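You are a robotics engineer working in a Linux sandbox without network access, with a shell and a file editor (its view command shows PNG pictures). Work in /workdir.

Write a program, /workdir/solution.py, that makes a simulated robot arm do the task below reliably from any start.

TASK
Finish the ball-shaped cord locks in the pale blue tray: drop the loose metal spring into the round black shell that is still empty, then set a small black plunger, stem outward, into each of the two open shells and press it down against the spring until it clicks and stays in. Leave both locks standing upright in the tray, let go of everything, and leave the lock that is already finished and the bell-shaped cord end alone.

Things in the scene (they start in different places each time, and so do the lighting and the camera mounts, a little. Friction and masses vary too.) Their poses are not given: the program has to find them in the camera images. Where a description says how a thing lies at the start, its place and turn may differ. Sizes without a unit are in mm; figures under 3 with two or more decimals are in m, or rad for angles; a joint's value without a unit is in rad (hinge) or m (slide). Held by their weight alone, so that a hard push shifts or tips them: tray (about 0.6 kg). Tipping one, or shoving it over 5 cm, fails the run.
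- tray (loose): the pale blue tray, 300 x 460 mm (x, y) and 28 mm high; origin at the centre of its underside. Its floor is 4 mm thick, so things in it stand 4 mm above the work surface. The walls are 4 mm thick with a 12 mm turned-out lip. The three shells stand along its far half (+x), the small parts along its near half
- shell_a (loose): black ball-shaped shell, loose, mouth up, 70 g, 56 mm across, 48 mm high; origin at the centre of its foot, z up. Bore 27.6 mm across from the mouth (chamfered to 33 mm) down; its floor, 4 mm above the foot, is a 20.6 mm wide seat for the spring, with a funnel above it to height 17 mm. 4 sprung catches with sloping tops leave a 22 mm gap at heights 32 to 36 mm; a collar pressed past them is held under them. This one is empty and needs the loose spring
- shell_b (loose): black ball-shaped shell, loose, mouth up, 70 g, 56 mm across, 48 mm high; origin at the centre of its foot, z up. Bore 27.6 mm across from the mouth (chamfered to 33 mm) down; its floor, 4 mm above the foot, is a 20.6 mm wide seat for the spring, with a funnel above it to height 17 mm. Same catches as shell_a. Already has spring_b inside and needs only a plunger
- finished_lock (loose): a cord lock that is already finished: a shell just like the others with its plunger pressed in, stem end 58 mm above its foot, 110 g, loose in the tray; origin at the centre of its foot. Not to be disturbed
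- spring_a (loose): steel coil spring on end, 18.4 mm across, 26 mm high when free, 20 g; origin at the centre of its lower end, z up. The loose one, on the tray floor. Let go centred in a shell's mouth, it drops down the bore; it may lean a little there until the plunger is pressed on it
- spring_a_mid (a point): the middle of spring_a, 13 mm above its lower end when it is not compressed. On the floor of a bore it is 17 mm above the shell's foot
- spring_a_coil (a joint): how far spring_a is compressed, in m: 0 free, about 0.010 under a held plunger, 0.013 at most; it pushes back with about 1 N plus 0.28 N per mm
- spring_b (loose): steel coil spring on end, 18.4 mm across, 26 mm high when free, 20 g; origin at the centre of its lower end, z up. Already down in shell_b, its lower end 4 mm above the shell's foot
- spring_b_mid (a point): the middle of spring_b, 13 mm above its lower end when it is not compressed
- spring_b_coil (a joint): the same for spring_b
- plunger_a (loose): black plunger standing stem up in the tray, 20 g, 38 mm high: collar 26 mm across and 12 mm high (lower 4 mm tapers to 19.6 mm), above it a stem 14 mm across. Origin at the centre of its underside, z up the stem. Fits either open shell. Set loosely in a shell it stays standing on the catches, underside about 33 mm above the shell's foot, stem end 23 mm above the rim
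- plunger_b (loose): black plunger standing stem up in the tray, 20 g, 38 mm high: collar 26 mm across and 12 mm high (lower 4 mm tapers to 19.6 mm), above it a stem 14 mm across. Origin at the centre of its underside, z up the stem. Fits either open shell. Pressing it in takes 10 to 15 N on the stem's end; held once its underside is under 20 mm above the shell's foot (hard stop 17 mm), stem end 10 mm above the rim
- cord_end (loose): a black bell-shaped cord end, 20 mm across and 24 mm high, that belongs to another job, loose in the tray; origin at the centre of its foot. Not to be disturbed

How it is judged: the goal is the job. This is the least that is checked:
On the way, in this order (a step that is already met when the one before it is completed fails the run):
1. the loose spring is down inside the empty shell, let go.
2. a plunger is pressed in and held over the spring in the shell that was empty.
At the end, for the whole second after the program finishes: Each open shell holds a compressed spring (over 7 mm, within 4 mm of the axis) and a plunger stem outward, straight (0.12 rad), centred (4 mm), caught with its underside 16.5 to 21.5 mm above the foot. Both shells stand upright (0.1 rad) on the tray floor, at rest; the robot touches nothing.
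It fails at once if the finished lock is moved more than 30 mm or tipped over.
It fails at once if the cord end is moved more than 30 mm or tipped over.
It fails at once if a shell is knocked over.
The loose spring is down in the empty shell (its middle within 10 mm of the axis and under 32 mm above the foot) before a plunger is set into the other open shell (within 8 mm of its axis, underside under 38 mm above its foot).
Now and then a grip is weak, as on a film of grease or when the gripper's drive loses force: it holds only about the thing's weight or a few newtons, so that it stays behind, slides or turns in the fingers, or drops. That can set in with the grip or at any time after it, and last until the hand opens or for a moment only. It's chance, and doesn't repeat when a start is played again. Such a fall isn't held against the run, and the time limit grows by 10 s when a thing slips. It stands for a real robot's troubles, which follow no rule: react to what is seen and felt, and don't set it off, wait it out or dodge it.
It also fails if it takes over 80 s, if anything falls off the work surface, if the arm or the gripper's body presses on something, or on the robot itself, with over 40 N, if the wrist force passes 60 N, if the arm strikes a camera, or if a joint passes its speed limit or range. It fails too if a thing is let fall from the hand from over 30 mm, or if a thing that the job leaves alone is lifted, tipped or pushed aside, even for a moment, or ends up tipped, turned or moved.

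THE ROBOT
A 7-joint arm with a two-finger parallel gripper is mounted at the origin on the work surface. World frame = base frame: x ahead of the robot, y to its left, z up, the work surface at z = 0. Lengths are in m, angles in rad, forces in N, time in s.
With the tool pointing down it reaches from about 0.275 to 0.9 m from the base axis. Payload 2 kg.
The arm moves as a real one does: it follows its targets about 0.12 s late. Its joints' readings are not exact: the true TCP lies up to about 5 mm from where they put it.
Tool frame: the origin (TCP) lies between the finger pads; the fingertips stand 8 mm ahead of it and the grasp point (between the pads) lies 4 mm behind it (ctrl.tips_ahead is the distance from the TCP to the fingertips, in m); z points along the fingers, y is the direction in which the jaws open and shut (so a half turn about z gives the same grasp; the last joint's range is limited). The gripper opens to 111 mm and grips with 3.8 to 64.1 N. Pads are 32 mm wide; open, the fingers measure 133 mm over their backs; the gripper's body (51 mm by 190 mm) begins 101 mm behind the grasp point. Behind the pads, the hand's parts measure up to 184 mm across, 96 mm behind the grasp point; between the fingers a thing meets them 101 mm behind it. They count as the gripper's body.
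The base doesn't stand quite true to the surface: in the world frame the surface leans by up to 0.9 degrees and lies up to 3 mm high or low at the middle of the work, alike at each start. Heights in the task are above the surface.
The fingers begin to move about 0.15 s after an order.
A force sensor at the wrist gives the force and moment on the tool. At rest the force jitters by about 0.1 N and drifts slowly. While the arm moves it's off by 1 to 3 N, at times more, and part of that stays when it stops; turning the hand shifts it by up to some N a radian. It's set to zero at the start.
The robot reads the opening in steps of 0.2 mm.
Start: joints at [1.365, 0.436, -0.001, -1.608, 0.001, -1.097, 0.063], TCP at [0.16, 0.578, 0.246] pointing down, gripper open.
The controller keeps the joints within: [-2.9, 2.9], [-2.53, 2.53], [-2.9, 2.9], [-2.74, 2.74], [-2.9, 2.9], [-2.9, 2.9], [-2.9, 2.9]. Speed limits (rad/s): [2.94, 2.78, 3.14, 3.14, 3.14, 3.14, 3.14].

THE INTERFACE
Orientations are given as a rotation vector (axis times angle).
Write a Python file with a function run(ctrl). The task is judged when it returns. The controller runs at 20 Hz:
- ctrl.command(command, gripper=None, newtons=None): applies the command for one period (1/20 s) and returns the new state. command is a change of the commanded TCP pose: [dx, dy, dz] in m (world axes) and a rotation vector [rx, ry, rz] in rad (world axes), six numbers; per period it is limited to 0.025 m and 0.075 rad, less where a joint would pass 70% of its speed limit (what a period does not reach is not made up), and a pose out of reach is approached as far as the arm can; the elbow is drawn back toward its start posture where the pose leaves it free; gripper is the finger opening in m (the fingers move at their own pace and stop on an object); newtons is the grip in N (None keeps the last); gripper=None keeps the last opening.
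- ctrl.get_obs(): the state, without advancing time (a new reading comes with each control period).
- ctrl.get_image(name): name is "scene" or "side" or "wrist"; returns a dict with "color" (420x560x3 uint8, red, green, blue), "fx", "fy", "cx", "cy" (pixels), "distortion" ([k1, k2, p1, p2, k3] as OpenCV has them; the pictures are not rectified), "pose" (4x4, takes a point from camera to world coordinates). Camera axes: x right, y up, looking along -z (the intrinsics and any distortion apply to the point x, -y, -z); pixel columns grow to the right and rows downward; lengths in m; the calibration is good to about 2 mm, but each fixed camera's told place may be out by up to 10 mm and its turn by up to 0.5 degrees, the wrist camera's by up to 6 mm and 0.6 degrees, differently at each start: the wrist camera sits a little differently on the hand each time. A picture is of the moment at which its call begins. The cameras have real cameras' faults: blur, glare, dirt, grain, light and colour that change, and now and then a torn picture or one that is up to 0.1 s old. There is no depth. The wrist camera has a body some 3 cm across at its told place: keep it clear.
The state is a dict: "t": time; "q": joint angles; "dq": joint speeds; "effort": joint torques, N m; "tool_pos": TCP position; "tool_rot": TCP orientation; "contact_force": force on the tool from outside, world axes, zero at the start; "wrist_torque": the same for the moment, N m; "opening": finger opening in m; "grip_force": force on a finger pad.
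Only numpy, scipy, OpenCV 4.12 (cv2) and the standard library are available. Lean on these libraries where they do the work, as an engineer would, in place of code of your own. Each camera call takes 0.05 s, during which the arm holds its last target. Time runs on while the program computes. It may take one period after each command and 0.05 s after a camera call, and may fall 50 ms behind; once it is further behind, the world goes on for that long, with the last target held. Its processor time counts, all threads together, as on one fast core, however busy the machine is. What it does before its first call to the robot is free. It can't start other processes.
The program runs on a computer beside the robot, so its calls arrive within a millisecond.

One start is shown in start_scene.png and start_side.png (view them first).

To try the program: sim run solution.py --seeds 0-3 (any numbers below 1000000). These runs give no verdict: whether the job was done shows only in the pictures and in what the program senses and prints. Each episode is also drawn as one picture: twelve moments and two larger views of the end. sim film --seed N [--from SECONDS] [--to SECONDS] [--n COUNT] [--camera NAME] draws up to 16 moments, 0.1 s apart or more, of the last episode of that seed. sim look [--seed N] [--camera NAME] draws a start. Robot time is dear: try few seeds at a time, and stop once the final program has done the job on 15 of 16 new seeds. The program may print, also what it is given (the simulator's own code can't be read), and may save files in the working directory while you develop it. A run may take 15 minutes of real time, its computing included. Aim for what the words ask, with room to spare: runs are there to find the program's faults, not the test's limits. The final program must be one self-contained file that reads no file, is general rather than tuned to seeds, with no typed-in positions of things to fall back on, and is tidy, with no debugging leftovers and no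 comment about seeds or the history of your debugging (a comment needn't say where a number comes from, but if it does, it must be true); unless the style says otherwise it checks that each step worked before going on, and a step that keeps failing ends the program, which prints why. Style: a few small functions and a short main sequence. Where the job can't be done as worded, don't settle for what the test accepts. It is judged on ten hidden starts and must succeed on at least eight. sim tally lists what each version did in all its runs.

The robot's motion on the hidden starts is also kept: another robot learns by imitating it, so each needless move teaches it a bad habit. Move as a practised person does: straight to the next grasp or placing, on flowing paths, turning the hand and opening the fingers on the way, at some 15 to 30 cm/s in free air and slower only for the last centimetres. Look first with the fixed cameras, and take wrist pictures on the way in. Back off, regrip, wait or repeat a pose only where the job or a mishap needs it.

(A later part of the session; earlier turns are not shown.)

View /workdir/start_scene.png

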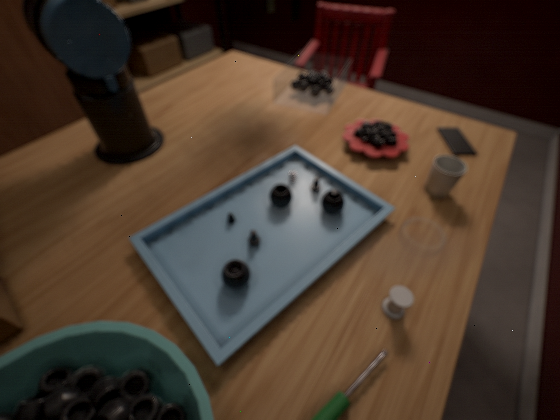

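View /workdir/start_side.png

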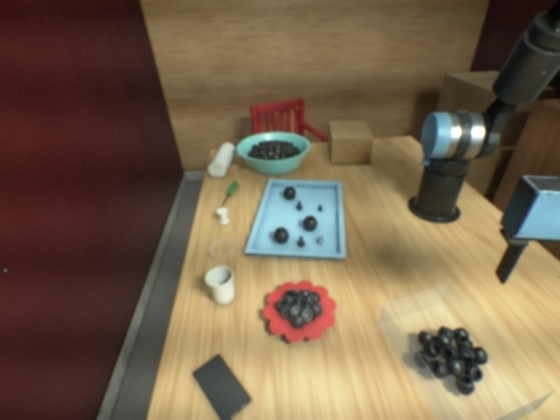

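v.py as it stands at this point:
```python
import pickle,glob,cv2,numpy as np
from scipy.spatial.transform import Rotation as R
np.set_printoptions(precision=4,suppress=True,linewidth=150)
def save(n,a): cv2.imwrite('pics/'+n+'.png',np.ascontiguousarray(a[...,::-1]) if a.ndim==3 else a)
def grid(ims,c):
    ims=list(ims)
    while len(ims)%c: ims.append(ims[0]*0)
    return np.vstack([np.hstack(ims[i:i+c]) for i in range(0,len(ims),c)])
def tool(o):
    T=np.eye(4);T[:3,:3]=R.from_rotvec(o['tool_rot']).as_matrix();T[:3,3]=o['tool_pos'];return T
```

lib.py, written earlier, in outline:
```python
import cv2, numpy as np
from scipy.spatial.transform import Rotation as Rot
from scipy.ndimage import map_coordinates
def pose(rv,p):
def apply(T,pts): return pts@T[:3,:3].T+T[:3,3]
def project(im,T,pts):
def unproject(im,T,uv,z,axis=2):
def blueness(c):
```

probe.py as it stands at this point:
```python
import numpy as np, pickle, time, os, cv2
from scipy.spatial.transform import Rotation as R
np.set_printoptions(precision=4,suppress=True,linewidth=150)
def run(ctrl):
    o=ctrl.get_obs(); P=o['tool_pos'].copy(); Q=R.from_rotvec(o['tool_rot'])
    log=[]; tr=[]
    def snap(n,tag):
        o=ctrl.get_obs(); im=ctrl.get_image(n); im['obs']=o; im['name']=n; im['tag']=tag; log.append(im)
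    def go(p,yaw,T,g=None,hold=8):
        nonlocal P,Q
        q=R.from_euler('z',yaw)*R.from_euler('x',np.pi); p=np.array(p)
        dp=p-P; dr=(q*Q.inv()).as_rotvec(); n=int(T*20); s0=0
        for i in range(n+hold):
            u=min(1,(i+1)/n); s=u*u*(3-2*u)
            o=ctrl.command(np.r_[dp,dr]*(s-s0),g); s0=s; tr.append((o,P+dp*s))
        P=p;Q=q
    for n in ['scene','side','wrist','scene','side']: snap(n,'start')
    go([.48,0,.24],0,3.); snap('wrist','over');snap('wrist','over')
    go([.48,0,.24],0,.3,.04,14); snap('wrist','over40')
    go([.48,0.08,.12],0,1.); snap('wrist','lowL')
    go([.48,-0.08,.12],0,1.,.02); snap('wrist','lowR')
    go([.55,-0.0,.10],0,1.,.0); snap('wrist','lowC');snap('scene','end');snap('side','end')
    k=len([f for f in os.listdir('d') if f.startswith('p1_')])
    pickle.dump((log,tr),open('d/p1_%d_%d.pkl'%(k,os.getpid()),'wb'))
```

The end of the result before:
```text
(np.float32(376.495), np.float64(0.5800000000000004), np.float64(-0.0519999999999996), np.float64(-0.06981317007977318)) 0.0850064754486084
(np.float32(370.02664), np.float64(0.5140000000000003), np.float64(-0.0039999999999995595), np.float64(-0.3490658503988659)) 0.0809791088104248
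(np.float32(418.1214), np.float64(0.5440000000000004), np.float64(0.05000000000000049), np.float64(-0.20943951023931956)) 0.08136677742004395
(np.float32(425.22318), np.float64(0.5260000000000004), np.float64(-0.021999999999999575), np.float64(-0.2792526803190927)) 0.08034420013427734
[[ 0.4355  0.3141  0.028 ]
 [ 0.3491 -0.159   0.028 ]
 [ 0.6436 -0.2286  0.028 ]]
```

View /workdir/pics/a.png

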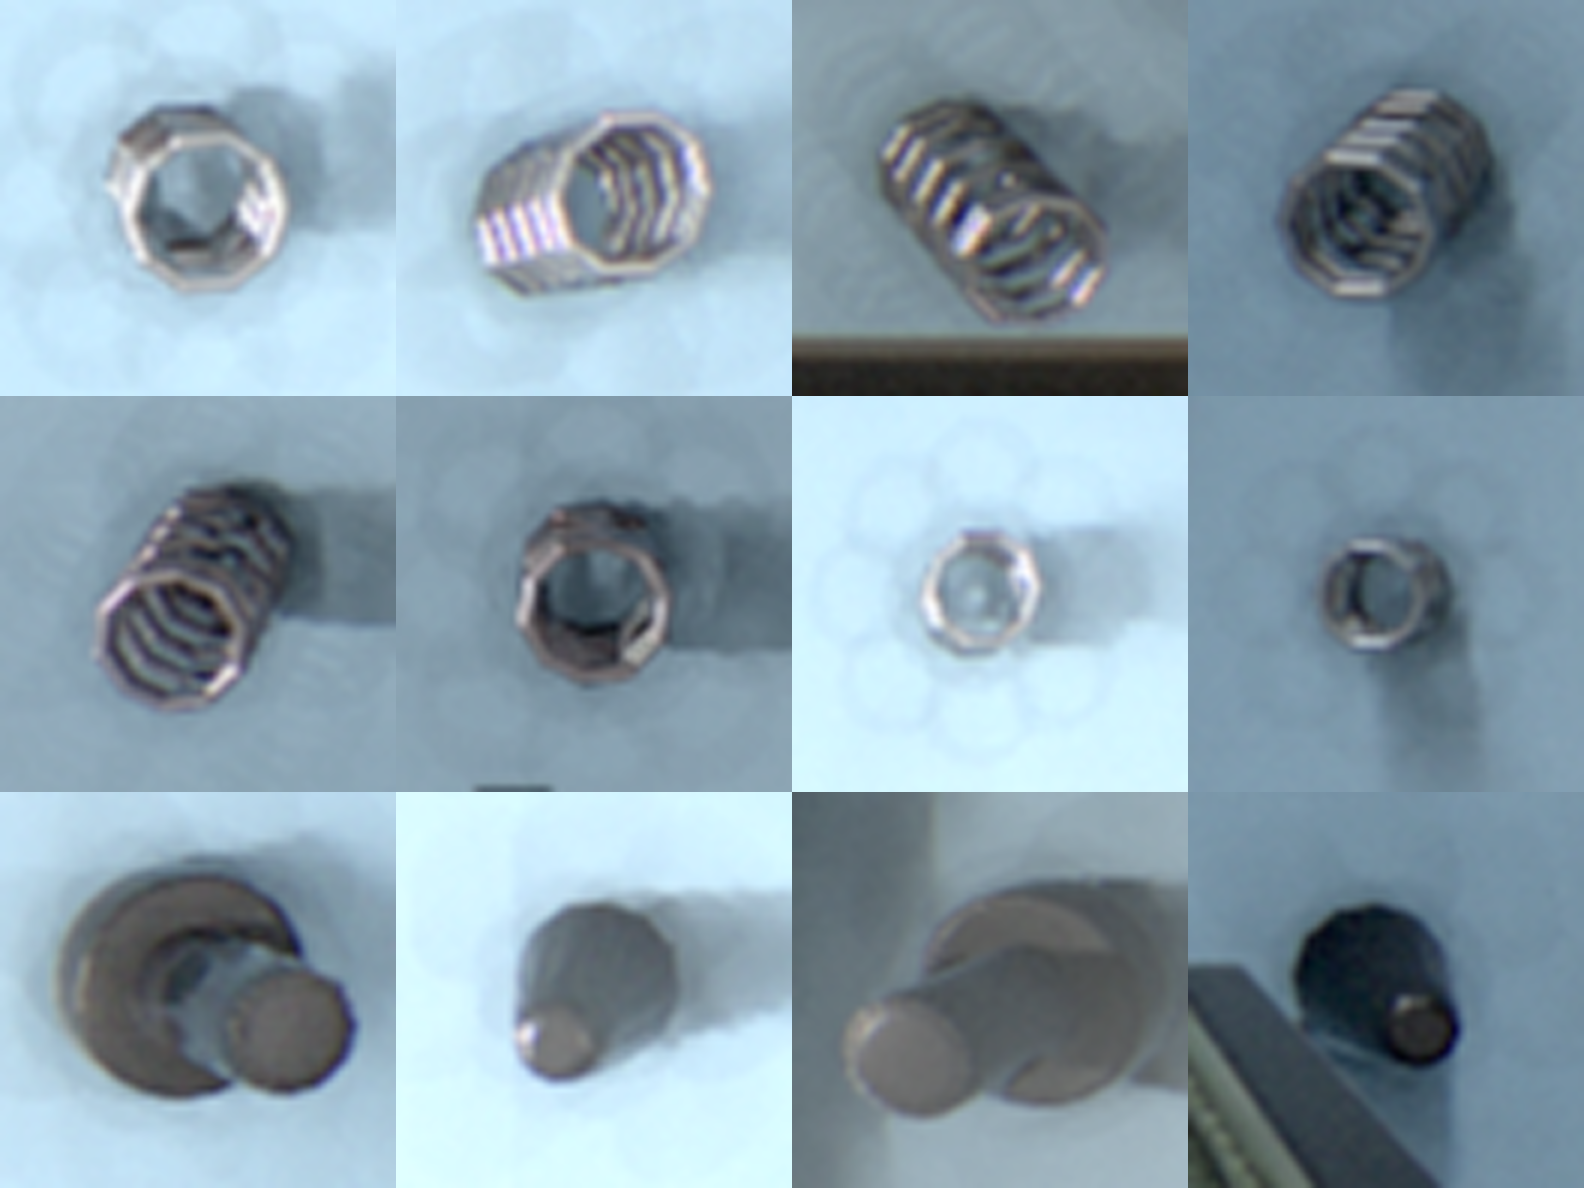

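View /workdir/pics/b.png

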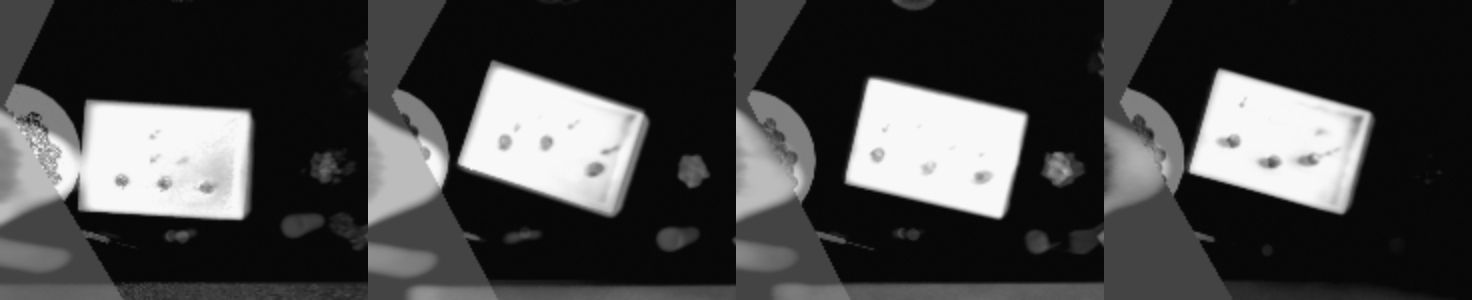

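```bash
cd /workdir; cat >> lib.py <<'E'

def sample(img,uv):
    return cv2.remap(img,uv.astype(np.float32),None,cv2.INTER_LINEAR,borderMode=cv2.BORDER_CONSTANT,borderValue=np.nan)
def find_edges(img,uv,n,reach):
    s=np.arange(-reach-1,reach+1.01,.5)
    pr=sample(img,uv[:,None]+s[:,None]*n[:,None])
    g=np.nan_to_num(pr[:,2:]-pr[:,:-2]); ok=~np.isnan(pr).any(1)
    i=g[:,1:-1].argmax(1)+1; r=np.arange(len(g)); a,b,c=g[r,i-1],g[r,i],g[r,i+1]
    off=s[i+1]+.5*np.clip(.5*(a-c)/np.minimum(a-2*b+c,-1e-9),-1,1)
    return off,np.where(ok,np.maximum(b,0),0)
def fit(img,model,p,sigma,reaches):
    """model(p)->(uv, normals, fn) ; fn(p) reprojects the same points"""
    p0=p=np.array(p,float); sigma=np.array(sigma,float)
    for reach in reaches:
        f,n=model(p); uv=f(p)
        off,st=find_edges(img,uv,n,reach)
        J=np.stack([((f(p+d*1e-3)-uv)*n).sum(1)*1e3 for d in np.diag(sigma)],1)
        w0=np.minimum(st/(np.percentile(st,70)+1e-9),1); d=np.zeros(len(p)); w=w0
        for sc in (reach/2,reach/4,.4,.4):
            d=np.linalg.solve((J.T*w)@J+np.eye(len(p)),(J.T*w)@off+(p0-p)/sigma)
            res=off-J@d; w=w0/(1+(res/max(sc,.4))**2)**2
        p=p+d*sigma
    return p,dict(uv=uv,n=n,off=off,res=res,w=w,st=st,J=J)
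def lines(segs,k):
    segs=np.array(segs,float); t=np.linspace(0,1,k)[:,None]
    return (segs[:,None,0]*(1-t)+segs[:,None,1]*t)
def line_model(f3):
    def model(p):
        uv=f3(p); d=uv[:,-1]-uv[:,0]; d/=np.linalg.norm(d,axis=1)[:,None]
        n=np.repeat(np.c_[d[:,1],-d[:,0]],uv.shape[1],0)
        return (lambda q:f3(q).reshape(-1,2)),n
    return model
def hand_edges(w,G):
    X,t,dx,dt,px,pz=G
    y=w/2+t
    def side(s,z): return (X+dx*(.008-z),s*(y+dt*(.008-z)),z)
    return lines([[(X,-y+.001,.008),(X,-y+.0045,.008)],[(X,y-.0045,.008),(X,y-.001,.008)],
      [side(-1,-.05),side(-1,.005)],[side(1,.005),side(1,-.035)],[(px,-.03,pz),(px,-.026,pz)]],12)
E
python3 -c "
from v import *
from lib import *
L=[pickle.load(open(f,'rb')) for f in sorted(glob.glob('d/p1_*'))]
o=[]
for l,_ in L:
 for i in (2,5,7):
  im=l[i];C=np.linalg.inv(tool(im['obs']))@im['pose']
  a=cv2.resize(im['color'][220:400,100:560],None,fx=1.4,fy=1.4)
  for u in project(im,C,hand_edges(im['obs']['opening'],(.016,.0105,0,0.05,.0255,-.105))).reshape(-1,2): cv2.circle(a,tuple(((u-(100,220))*1.4).astype(int)),1,(255,0,0),-1)
  o.append(a)
save('a',grid(o,3))
"
```

View /workdir/pics/a.png

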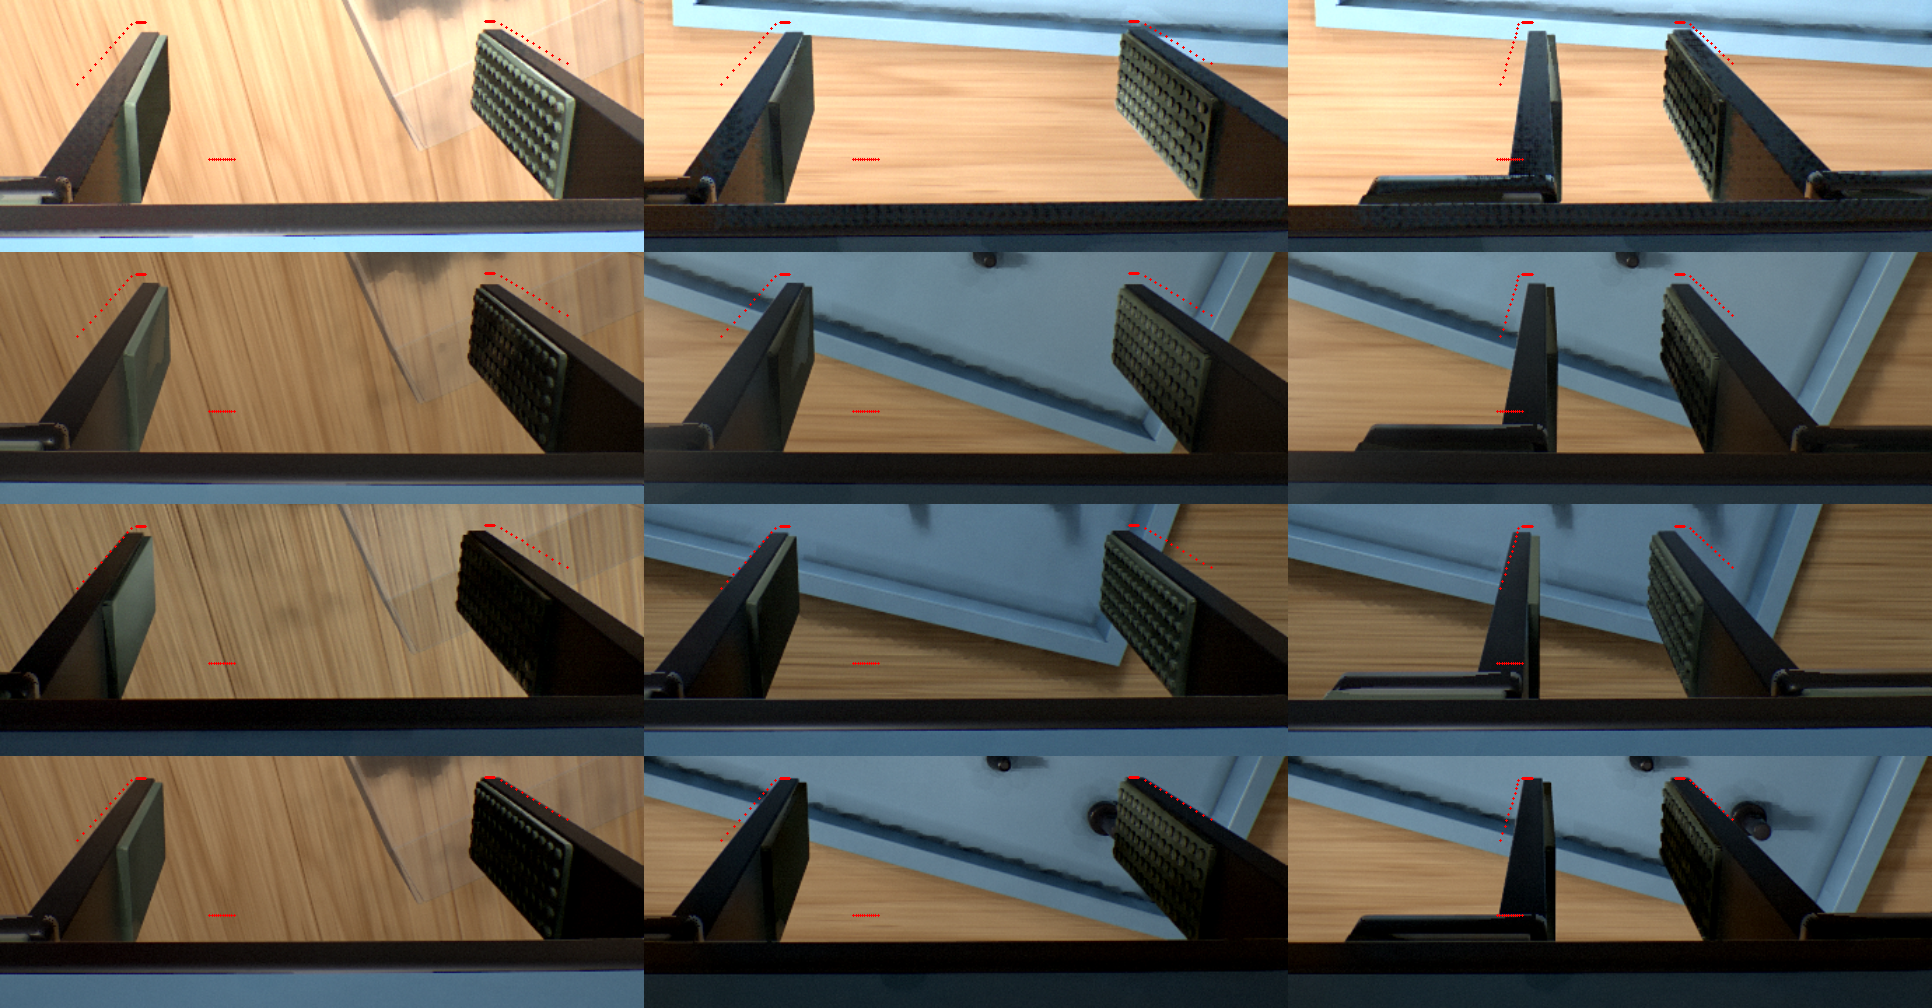

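```bash
cd /workdir; cat lib.py > probe.py; cat >> probe.py <<'E'
import pickle,os
def run(ctrl):
    o=ctrl.get_obs(); P=o['tool_pos'].copy(); Q=Rot.from_rotvec(o['tool_rot'])
    log=[]; tr=[]
    def snap(n,tag):
        o=ctrl.get_obs(); im=ctrl.get_image(n); im['obs']=o; im['obs2']=ctrl.get_obs(); im['name']=n; im['tag']=tag; log.append(im); return im
    def go(p,yaw,T,g=None,hold=4,snaps=()):
        nonlocal P,Q
        q=Rot.from_euler('z',yaw)*Rot.from_euler('x',np.pi); p=np.array(p)
        dp=p-P; dr=(q*Q.inv()).as_rotvec(); n=int(T*20); s0=0
        for i in range(n+hold):
            u=min(1,(i+1)/n); s=u*u*(3-2*u)
            o=ctrl.command(np.r_[dp,dr]*(s-s0),g); s0=s; tr.append((o,P+dp*s))
            if i in snaps: snap('wrist','mv')
        P=p;Q=q
    ims=[snap(n,'start') for n in ['scene','side','wrist']]
    (s,x,y,yaw),_=find_tray(ims[:2]); print(s,x,y,yaw)
    T=pose([0,0,yaw],[x,y,0])
    go(apply(T,np.array([-.045,-.023,.27])),yaw,2.6,.036,hold=2,snaps=(20,40,46,50))
    for i in range(3): snap('wrist','over')
    go(apply(T,np.array([-.03,.05,.11])),yaw,1.1,snaps=(8,14,18,21)); snap('wrist','low')
    go(apply(T,np.array([.03,-.07,.09])),yaw,1.); snap('wrist','low')
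    pickle.dump((log,tr,(x,y,yaw)),open('d/p2_%d.pkl'%(os.getpid()),'wb'))
E
sim run probe.py --seeds 4-11 | grep -v drawn; python3 -c "
from v import *
L=[pickle.load(open(f,'rb')) for f in sorted(glob.glob('d/p2_*'))]
save('a',grid([[im['color'] for im in l if im['tag']=='over'][1] for l,_,_ in L],3))
for im in L[0][0][2:]:
  print(im['tag'],im['obs']['t'],im['obs2']['t'],(np.linalg.inv(tool(im['obs']))@im['pose'])[:3,3],(np.linalg.inv(tool(im['obs2']))@im['pose'])[:3,3])
"
```

View /workdir/pics/a.png

```text
seed 4: ran (7.39 s, 0.09 s of it while the program computed)
  peaks (forces smoothed over 0.04 s; joint_speed as a share of its limit): {'wrist_N': 2.32, 'joint_speed': 0.27}
  printed:
    371.08243 0.5380000000000004 -0.03999999999999959 0.06981317007977318
seed 5: ran (7.4 s, 0.1 s of it while the program computed)
  peaks (forces smoothed over 0.04 s; joint_speed as a share of its limit): {'wrist_N': 2.14, 'joint_speed': 0.23}
  printed:
    361.1745 0.5680000000000004 0.020000000000000462 -0.2792526803190927
seed 6: ran (7.4 s, 0.1 s of it while the program computed)
  peaks (forces smoothed over 0.04 s; joint_speed as a share of its limit): {'wrist_N': 2.23, 'joint_speed': 0.25}
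  printed:
    404.87277 0.5380000000000004 0.002000000000000446 0.2792526803190927
seed 7: ran (7.4 s, 0.1 s of it while the program computed)
  peaks (forces smoothed over 0.04 s; joint_speed as a share of its limit): {'wrist_N': 2.27, 'joint_speed': 0.26}
  printed:
    381.05576 0.5500000000000004 -0.033999999999999586 -0.2792526803190927
seed 8: ran (7.4 s, 0.1 s of it while the program computed)
  peaks (forces smoothed over 0.04 s; joint_speed as a share of its limit): {'wrist_N': 2.31, 'joint_speed': 0.27}
  printed:
    363.6569 0.6160000000000004 -0.021999999999999575 -0.06981317007977318
seed 9: ran (7.4 s, 0.1 s of it while the program computed)
  peaks (forces smoothed over 0.04 s; joint_speed as a share of its limit): {'wrist_N': 2.34, 'joint_speed': 0.27}
  printed:
    331.03763 0.6280000000000004 -0.03999999999999959 -0.20943951023931956
seed 10: ran (7.39 s, 0.09 s of it while the program computed)
  peaks (forces smoothed over 0.04 s; joint_speed as a share of its limit): {'wrist_N': 2.09, 'joint_speed': 0.22}
  printed:
    410.488 0.5440000000000004 0.026000000000000467 -0.3490658503988659
seed 11: ran (7.4 s, 0.1 s of it while the program computed)
  peaks (forces smoothed over 0.04 s; joint_speed as a share of its limit): {'wrist_N': 2.05, 'joint_speed': 0.21}
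  printed:
    382.29205 0.5440000000000004 0.03800000000000048 -0.4188790204786391
8 run
start 0.1 0.15 [ 0.0737 -0.023  -0.1893] [ 0.0737 -0.023  -0.1893]
mv 1.3 1.35 [ 0.0737 -0.023  -0.1893] [ 0.0782 -0.0448 -0.1886]
mv 2.35 2.4 [ 0.0737 -0.0229 -0.1893] [ 0.0659 -0.0395 -0.1889]
mv 2.7 2.75 [ 0.0737 -0.0229 -0.1893] [ 0.0677 -0.0328 -0.1894]
mv 2.95 3.0 [ 0.0737 -0.023  -0.1893] [ 0.0707 -0.0255 -0.1891]
over 3.15 3.2 [ 0.0737 -0.023  -0.1893] [ 0.0732 -0.0227 -0.1896]
over 3.2 3.25 [ 0.0737 -0.023  -0.1893] [ 0.0735 -0.0223 -0.1894]
over 3.25 3.3 [ 0.0737 -0.023  -0.1893] [ 0.0737 -0.0226 -0.1892]
mv 3.75 3.8 [ 0.0737 -0.023  -0.1893] [ 0.0728 -0.0188 -0.1993]
mv 4.1 4.15 [ 0.0737 -0.023  -0.1893] [ 0.0728 -0.0179 -0.2003]
mv 4.35 4.4 [ 0.0737 -0.023  -0.1893] [ 0.073  -0.0196 -0.196 ]
mv 4.55 4.6 [ 0.0737 -0.0229 -0.1893] [ 0.0734 -0.0216 -0.1914]
low 4.8 4.85 [ 0.0737 -0.023  -0.1893] [ 0.0737 -0.0232 -0.1893]
low 6.05 6.1 [ 0.0737 -0.023  -0.1893] [ 0.0735 -0.0219 -0.1891]
```

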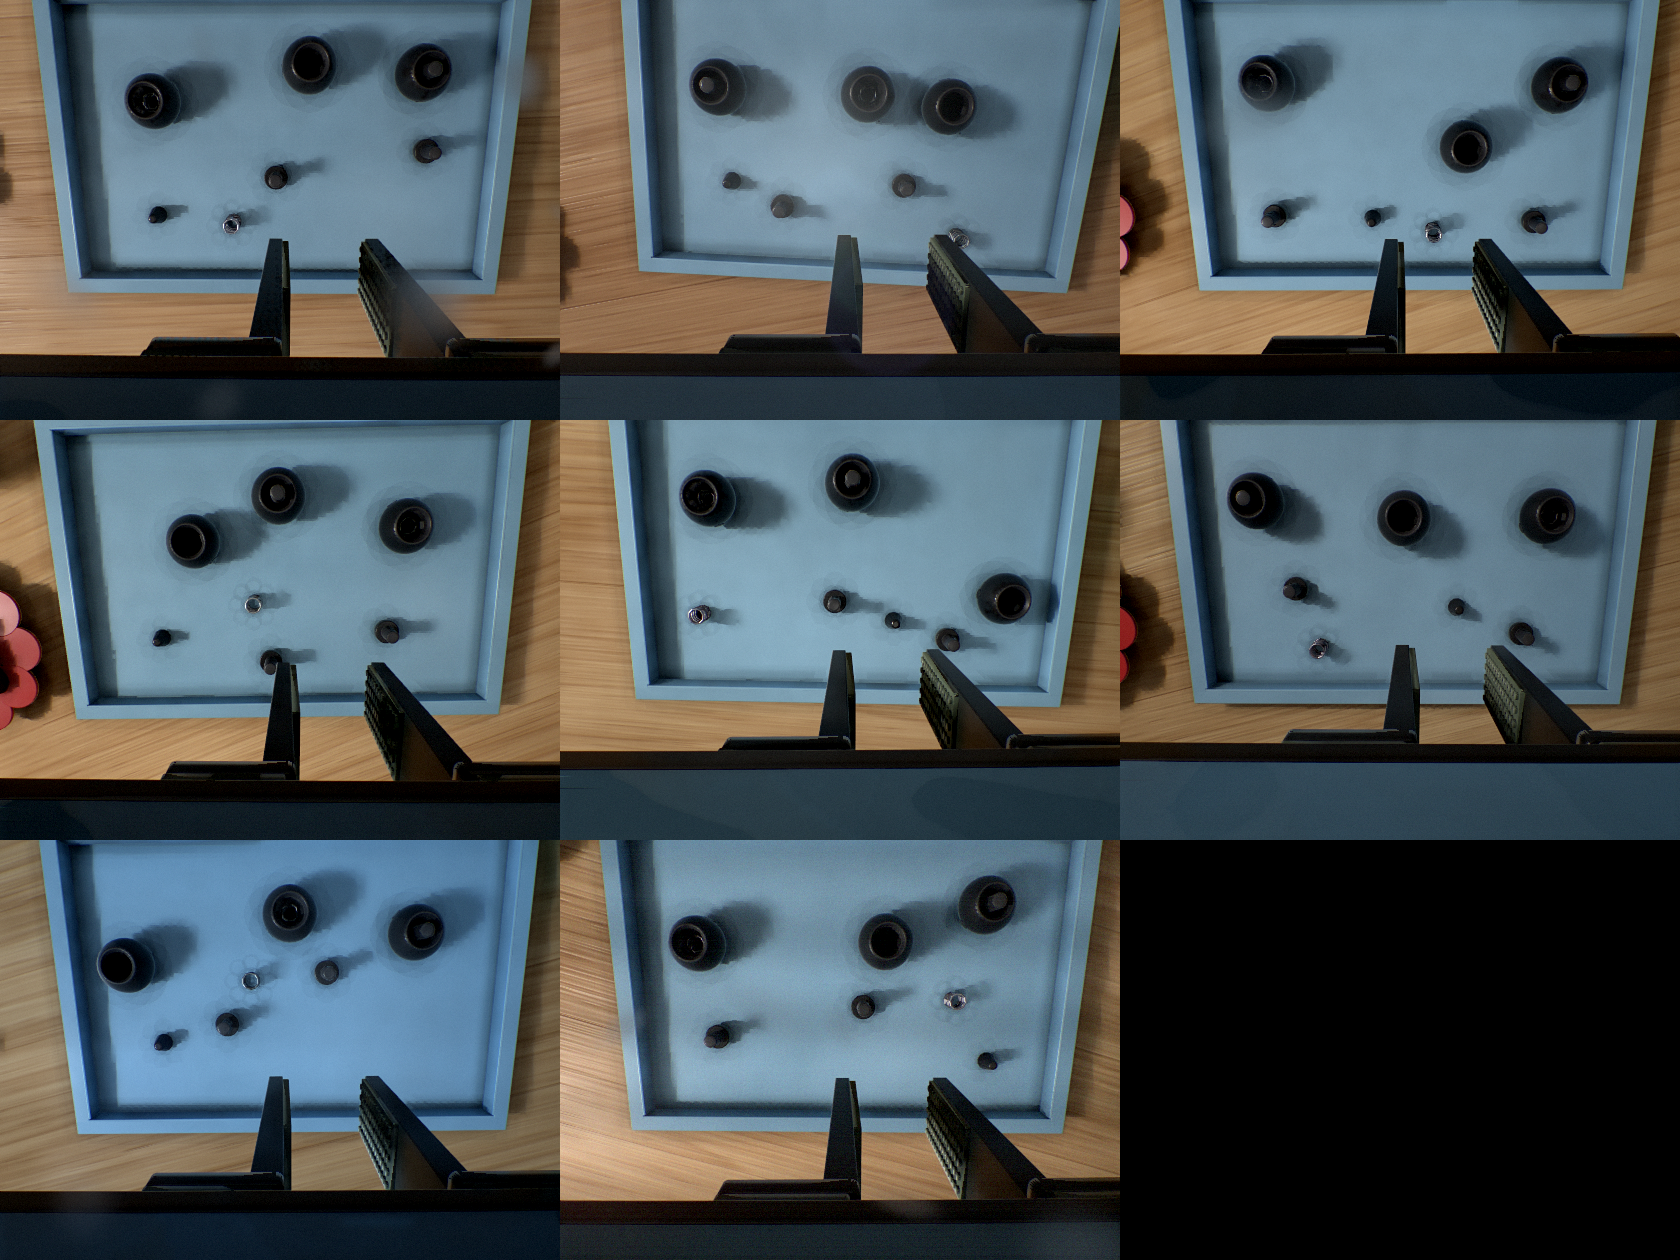

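```bash
cd /workdir; cat > hand.py <<'E'
from v import *
from lib import *
from scipy.optimize import least_squares
L=[pickle.load(open(f,'rb'))[0] for f in sorted(glob.glob('d/p[12]_*'))]
def gray(im): return cv2.GaussianBlur(im['color'].astype(np.float32).mean(2),(0,0),.7)
def edges(w,G):
    X,t,dx,dt,px,pz,cx,cz=G
    y=w/2+t
    def side(s,z): return (X+dx*(.008-z),s*(y+dt*(.008-z)),z)
    return lines([[(X,-y+.001,.008),(X,-y+.0045,.008)],[(X,y-.0045,.008),(X,y-.001,.008)],
      [side(-1,-.05),side(-1,.005)],[side(1,.005),side(1,-.04)],[(px,-.012,pz),(px,.01,pz)] if w>.08 else [(px,-.075,pz),(px,-.068,pz)],[(px,-.04,pz),(px,-.02,pz)] if w>.08 else [(px,-.015,pz),(px,.0,pz)]],12)
G=np.array([.0135,.0095,0,0.03,.0195,-.105,0,0])
S=[]
for l in L:
    ims=[l[2],[i for i in l if i['name']=='wrist' and i['tag'] in('over40','over')][-1]]
    if any(i['tag']=='over40' for i in l): ims[1]=l[7]
    C=np.linalg.inv(tool(ims[0]['obs']))@ims[0]['pose']; S.append((ims,C,np.vstack([gray(i) for i in ims])))
def mount(C,p):
    M=C.copy(); M[:3,:3]=Rot.from_rotvec(p[3:]).as_matrix()@C[:3,:3]; M[:3,3]+=p[:3]; return M
def f3(s,p,G): return np.concatenate([project(im,mount(s[1],p),edges(im['obs']['opening'],G))+(0,420*k) for k,im in enumerate(s[0])])
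sig=np.array([.003]*3+[.005]*3)
P=[]
for s in S:
    f,n=line_model(lambda p:f3(s,p,G))(np.zeros(6)); uv=f(np.zeros(6))
    J=np.stack([(f(d*1e-3)-uv)*1e3 for d in np.eye(6)[:3]])
    T=np.mgrid[-8:8.1:1,-8:8.1:1,-8:8.1:2].reshape(3,-1).T*1e-3
    U=uv+np.einsum('ck,knd->cnd',T,J); g=np.log(s[2]+10)
    sc=np.clip(np.nan_to_num(sample(g,U+n*2)-sample(g,U-n*2)),-.5,.5).mean(1)
    P.append(np.r_[T[sc.argmax()],0,0,0]); print(P[-1],sc.max())
P=np.array(P)
for reach in (7,4,2,2):
    obs=[]
    for s,p in zip(S,P):
        f,n=line_model(lambda p:f3(s,p,G))(p); uv=f(p); off,st=find_edges(s[2],uv,n,reach); obs.append((uv+off[:,None]*n,n,np.minimum(1,st/np.percentile(st,40))))
    def res(x):
        g=x[:8];pp=x[8:].reshape(-1,6)
        return np.concatenate([((f3(s,p,g)-o[0])*o[1]).sum(1)*o[2] for s,p,o in zip(S,pp,obs)]+[(pp/sig).ravel()*.3,g[6:]*100,[(g[5]+.105)*30]])
    r=least_squares(res,np.r_[G,P.ravel()],loss='soft_l1',f_scale=.4,x_scale=1e-3,max_nfev=15)
    G=r.x[:8];P=r.x[8:].reshape(-1,6); print(G*1000,np.median(abs(r.fun)))
print(np.c_[P[:,:3]*1000,np.degrees(P[:,3:])].round(2))
print(r.fun[:12*144].reshape(12,12,12).mean(2).round(2))
o=[]
for s,p in zip(S,P):
    a=np.vstack([i['color'] for i in s[0]]).copy()
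    for u in f3(s,p,G).reshape(-1,2): a[int(round(u[1])),int(round(min(u[0],559)))]=(255,0,0)
    o+=[a[220:380,80:],a[640:800,80:]]
save('a',grid(o,4))
E
time python3 hand.py
```

View /workdir/pics/a.png

```text
[ 0.    -0.002  0.004  0.     0.     0.   ] 0.47898456
[ 0.    -0.001  0.002  0.     0.     0.   ] 0.45102528
[-0.001  0.003  0.002  0.     0.     0.   ] 0.5
[-0.003 -0.001  0.002  0.     0.     0.   ] 0.49170887
[-0.002  0.002  0.002  0.     0.     0.   ] 0.45644495
[-0.004 -0.003  0.004  0.     0.     0.   ] 0.49065718
[ 0.     0.003 -0.002  0.     0.     0.   ] 0.5
[ 0.002 -0.003 -0.002  0.     0.     0.   ] 0.46656778
[-0.005 -0.001 -0.004  0.     0.     0.   ] 0.47407803
[-0.008 -0.002 -0.002  0.     0.     0.   ] 0.49008512
[-0.003  0.001  0.002  0.     0.     0.   ] 0.5
[-0.003 -0.003  0.006  0.     0.     0.   ] 0.49974304
Traceback (most recent call last):
  File "/workdir/hand.py", line 38, in <module>
    r=least_squares(res,np.r_[G,P.ravel()],loss='soft_l1',f_scale=.4,x_scale=1e-3,max_nfev=15)
  File "/workdir/hand.py", line 37, in res
    return np.concatenate([((f3(s,p,g)-o[0])*o[1]).sum(1)*o[2] for s,p,o in zip(S,pp,obs)]+[(pp/sig).ravel()*.3,g[6:]*100,[(g[5]+.105)*30]])
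                             ~~~~~~~~~^~~~~
ValueError: operands could not be broadcast together with shapes (12,12,2) (144,2) 

real	0m0.708s
user	0m1.159s
sys	0m0.084s
```

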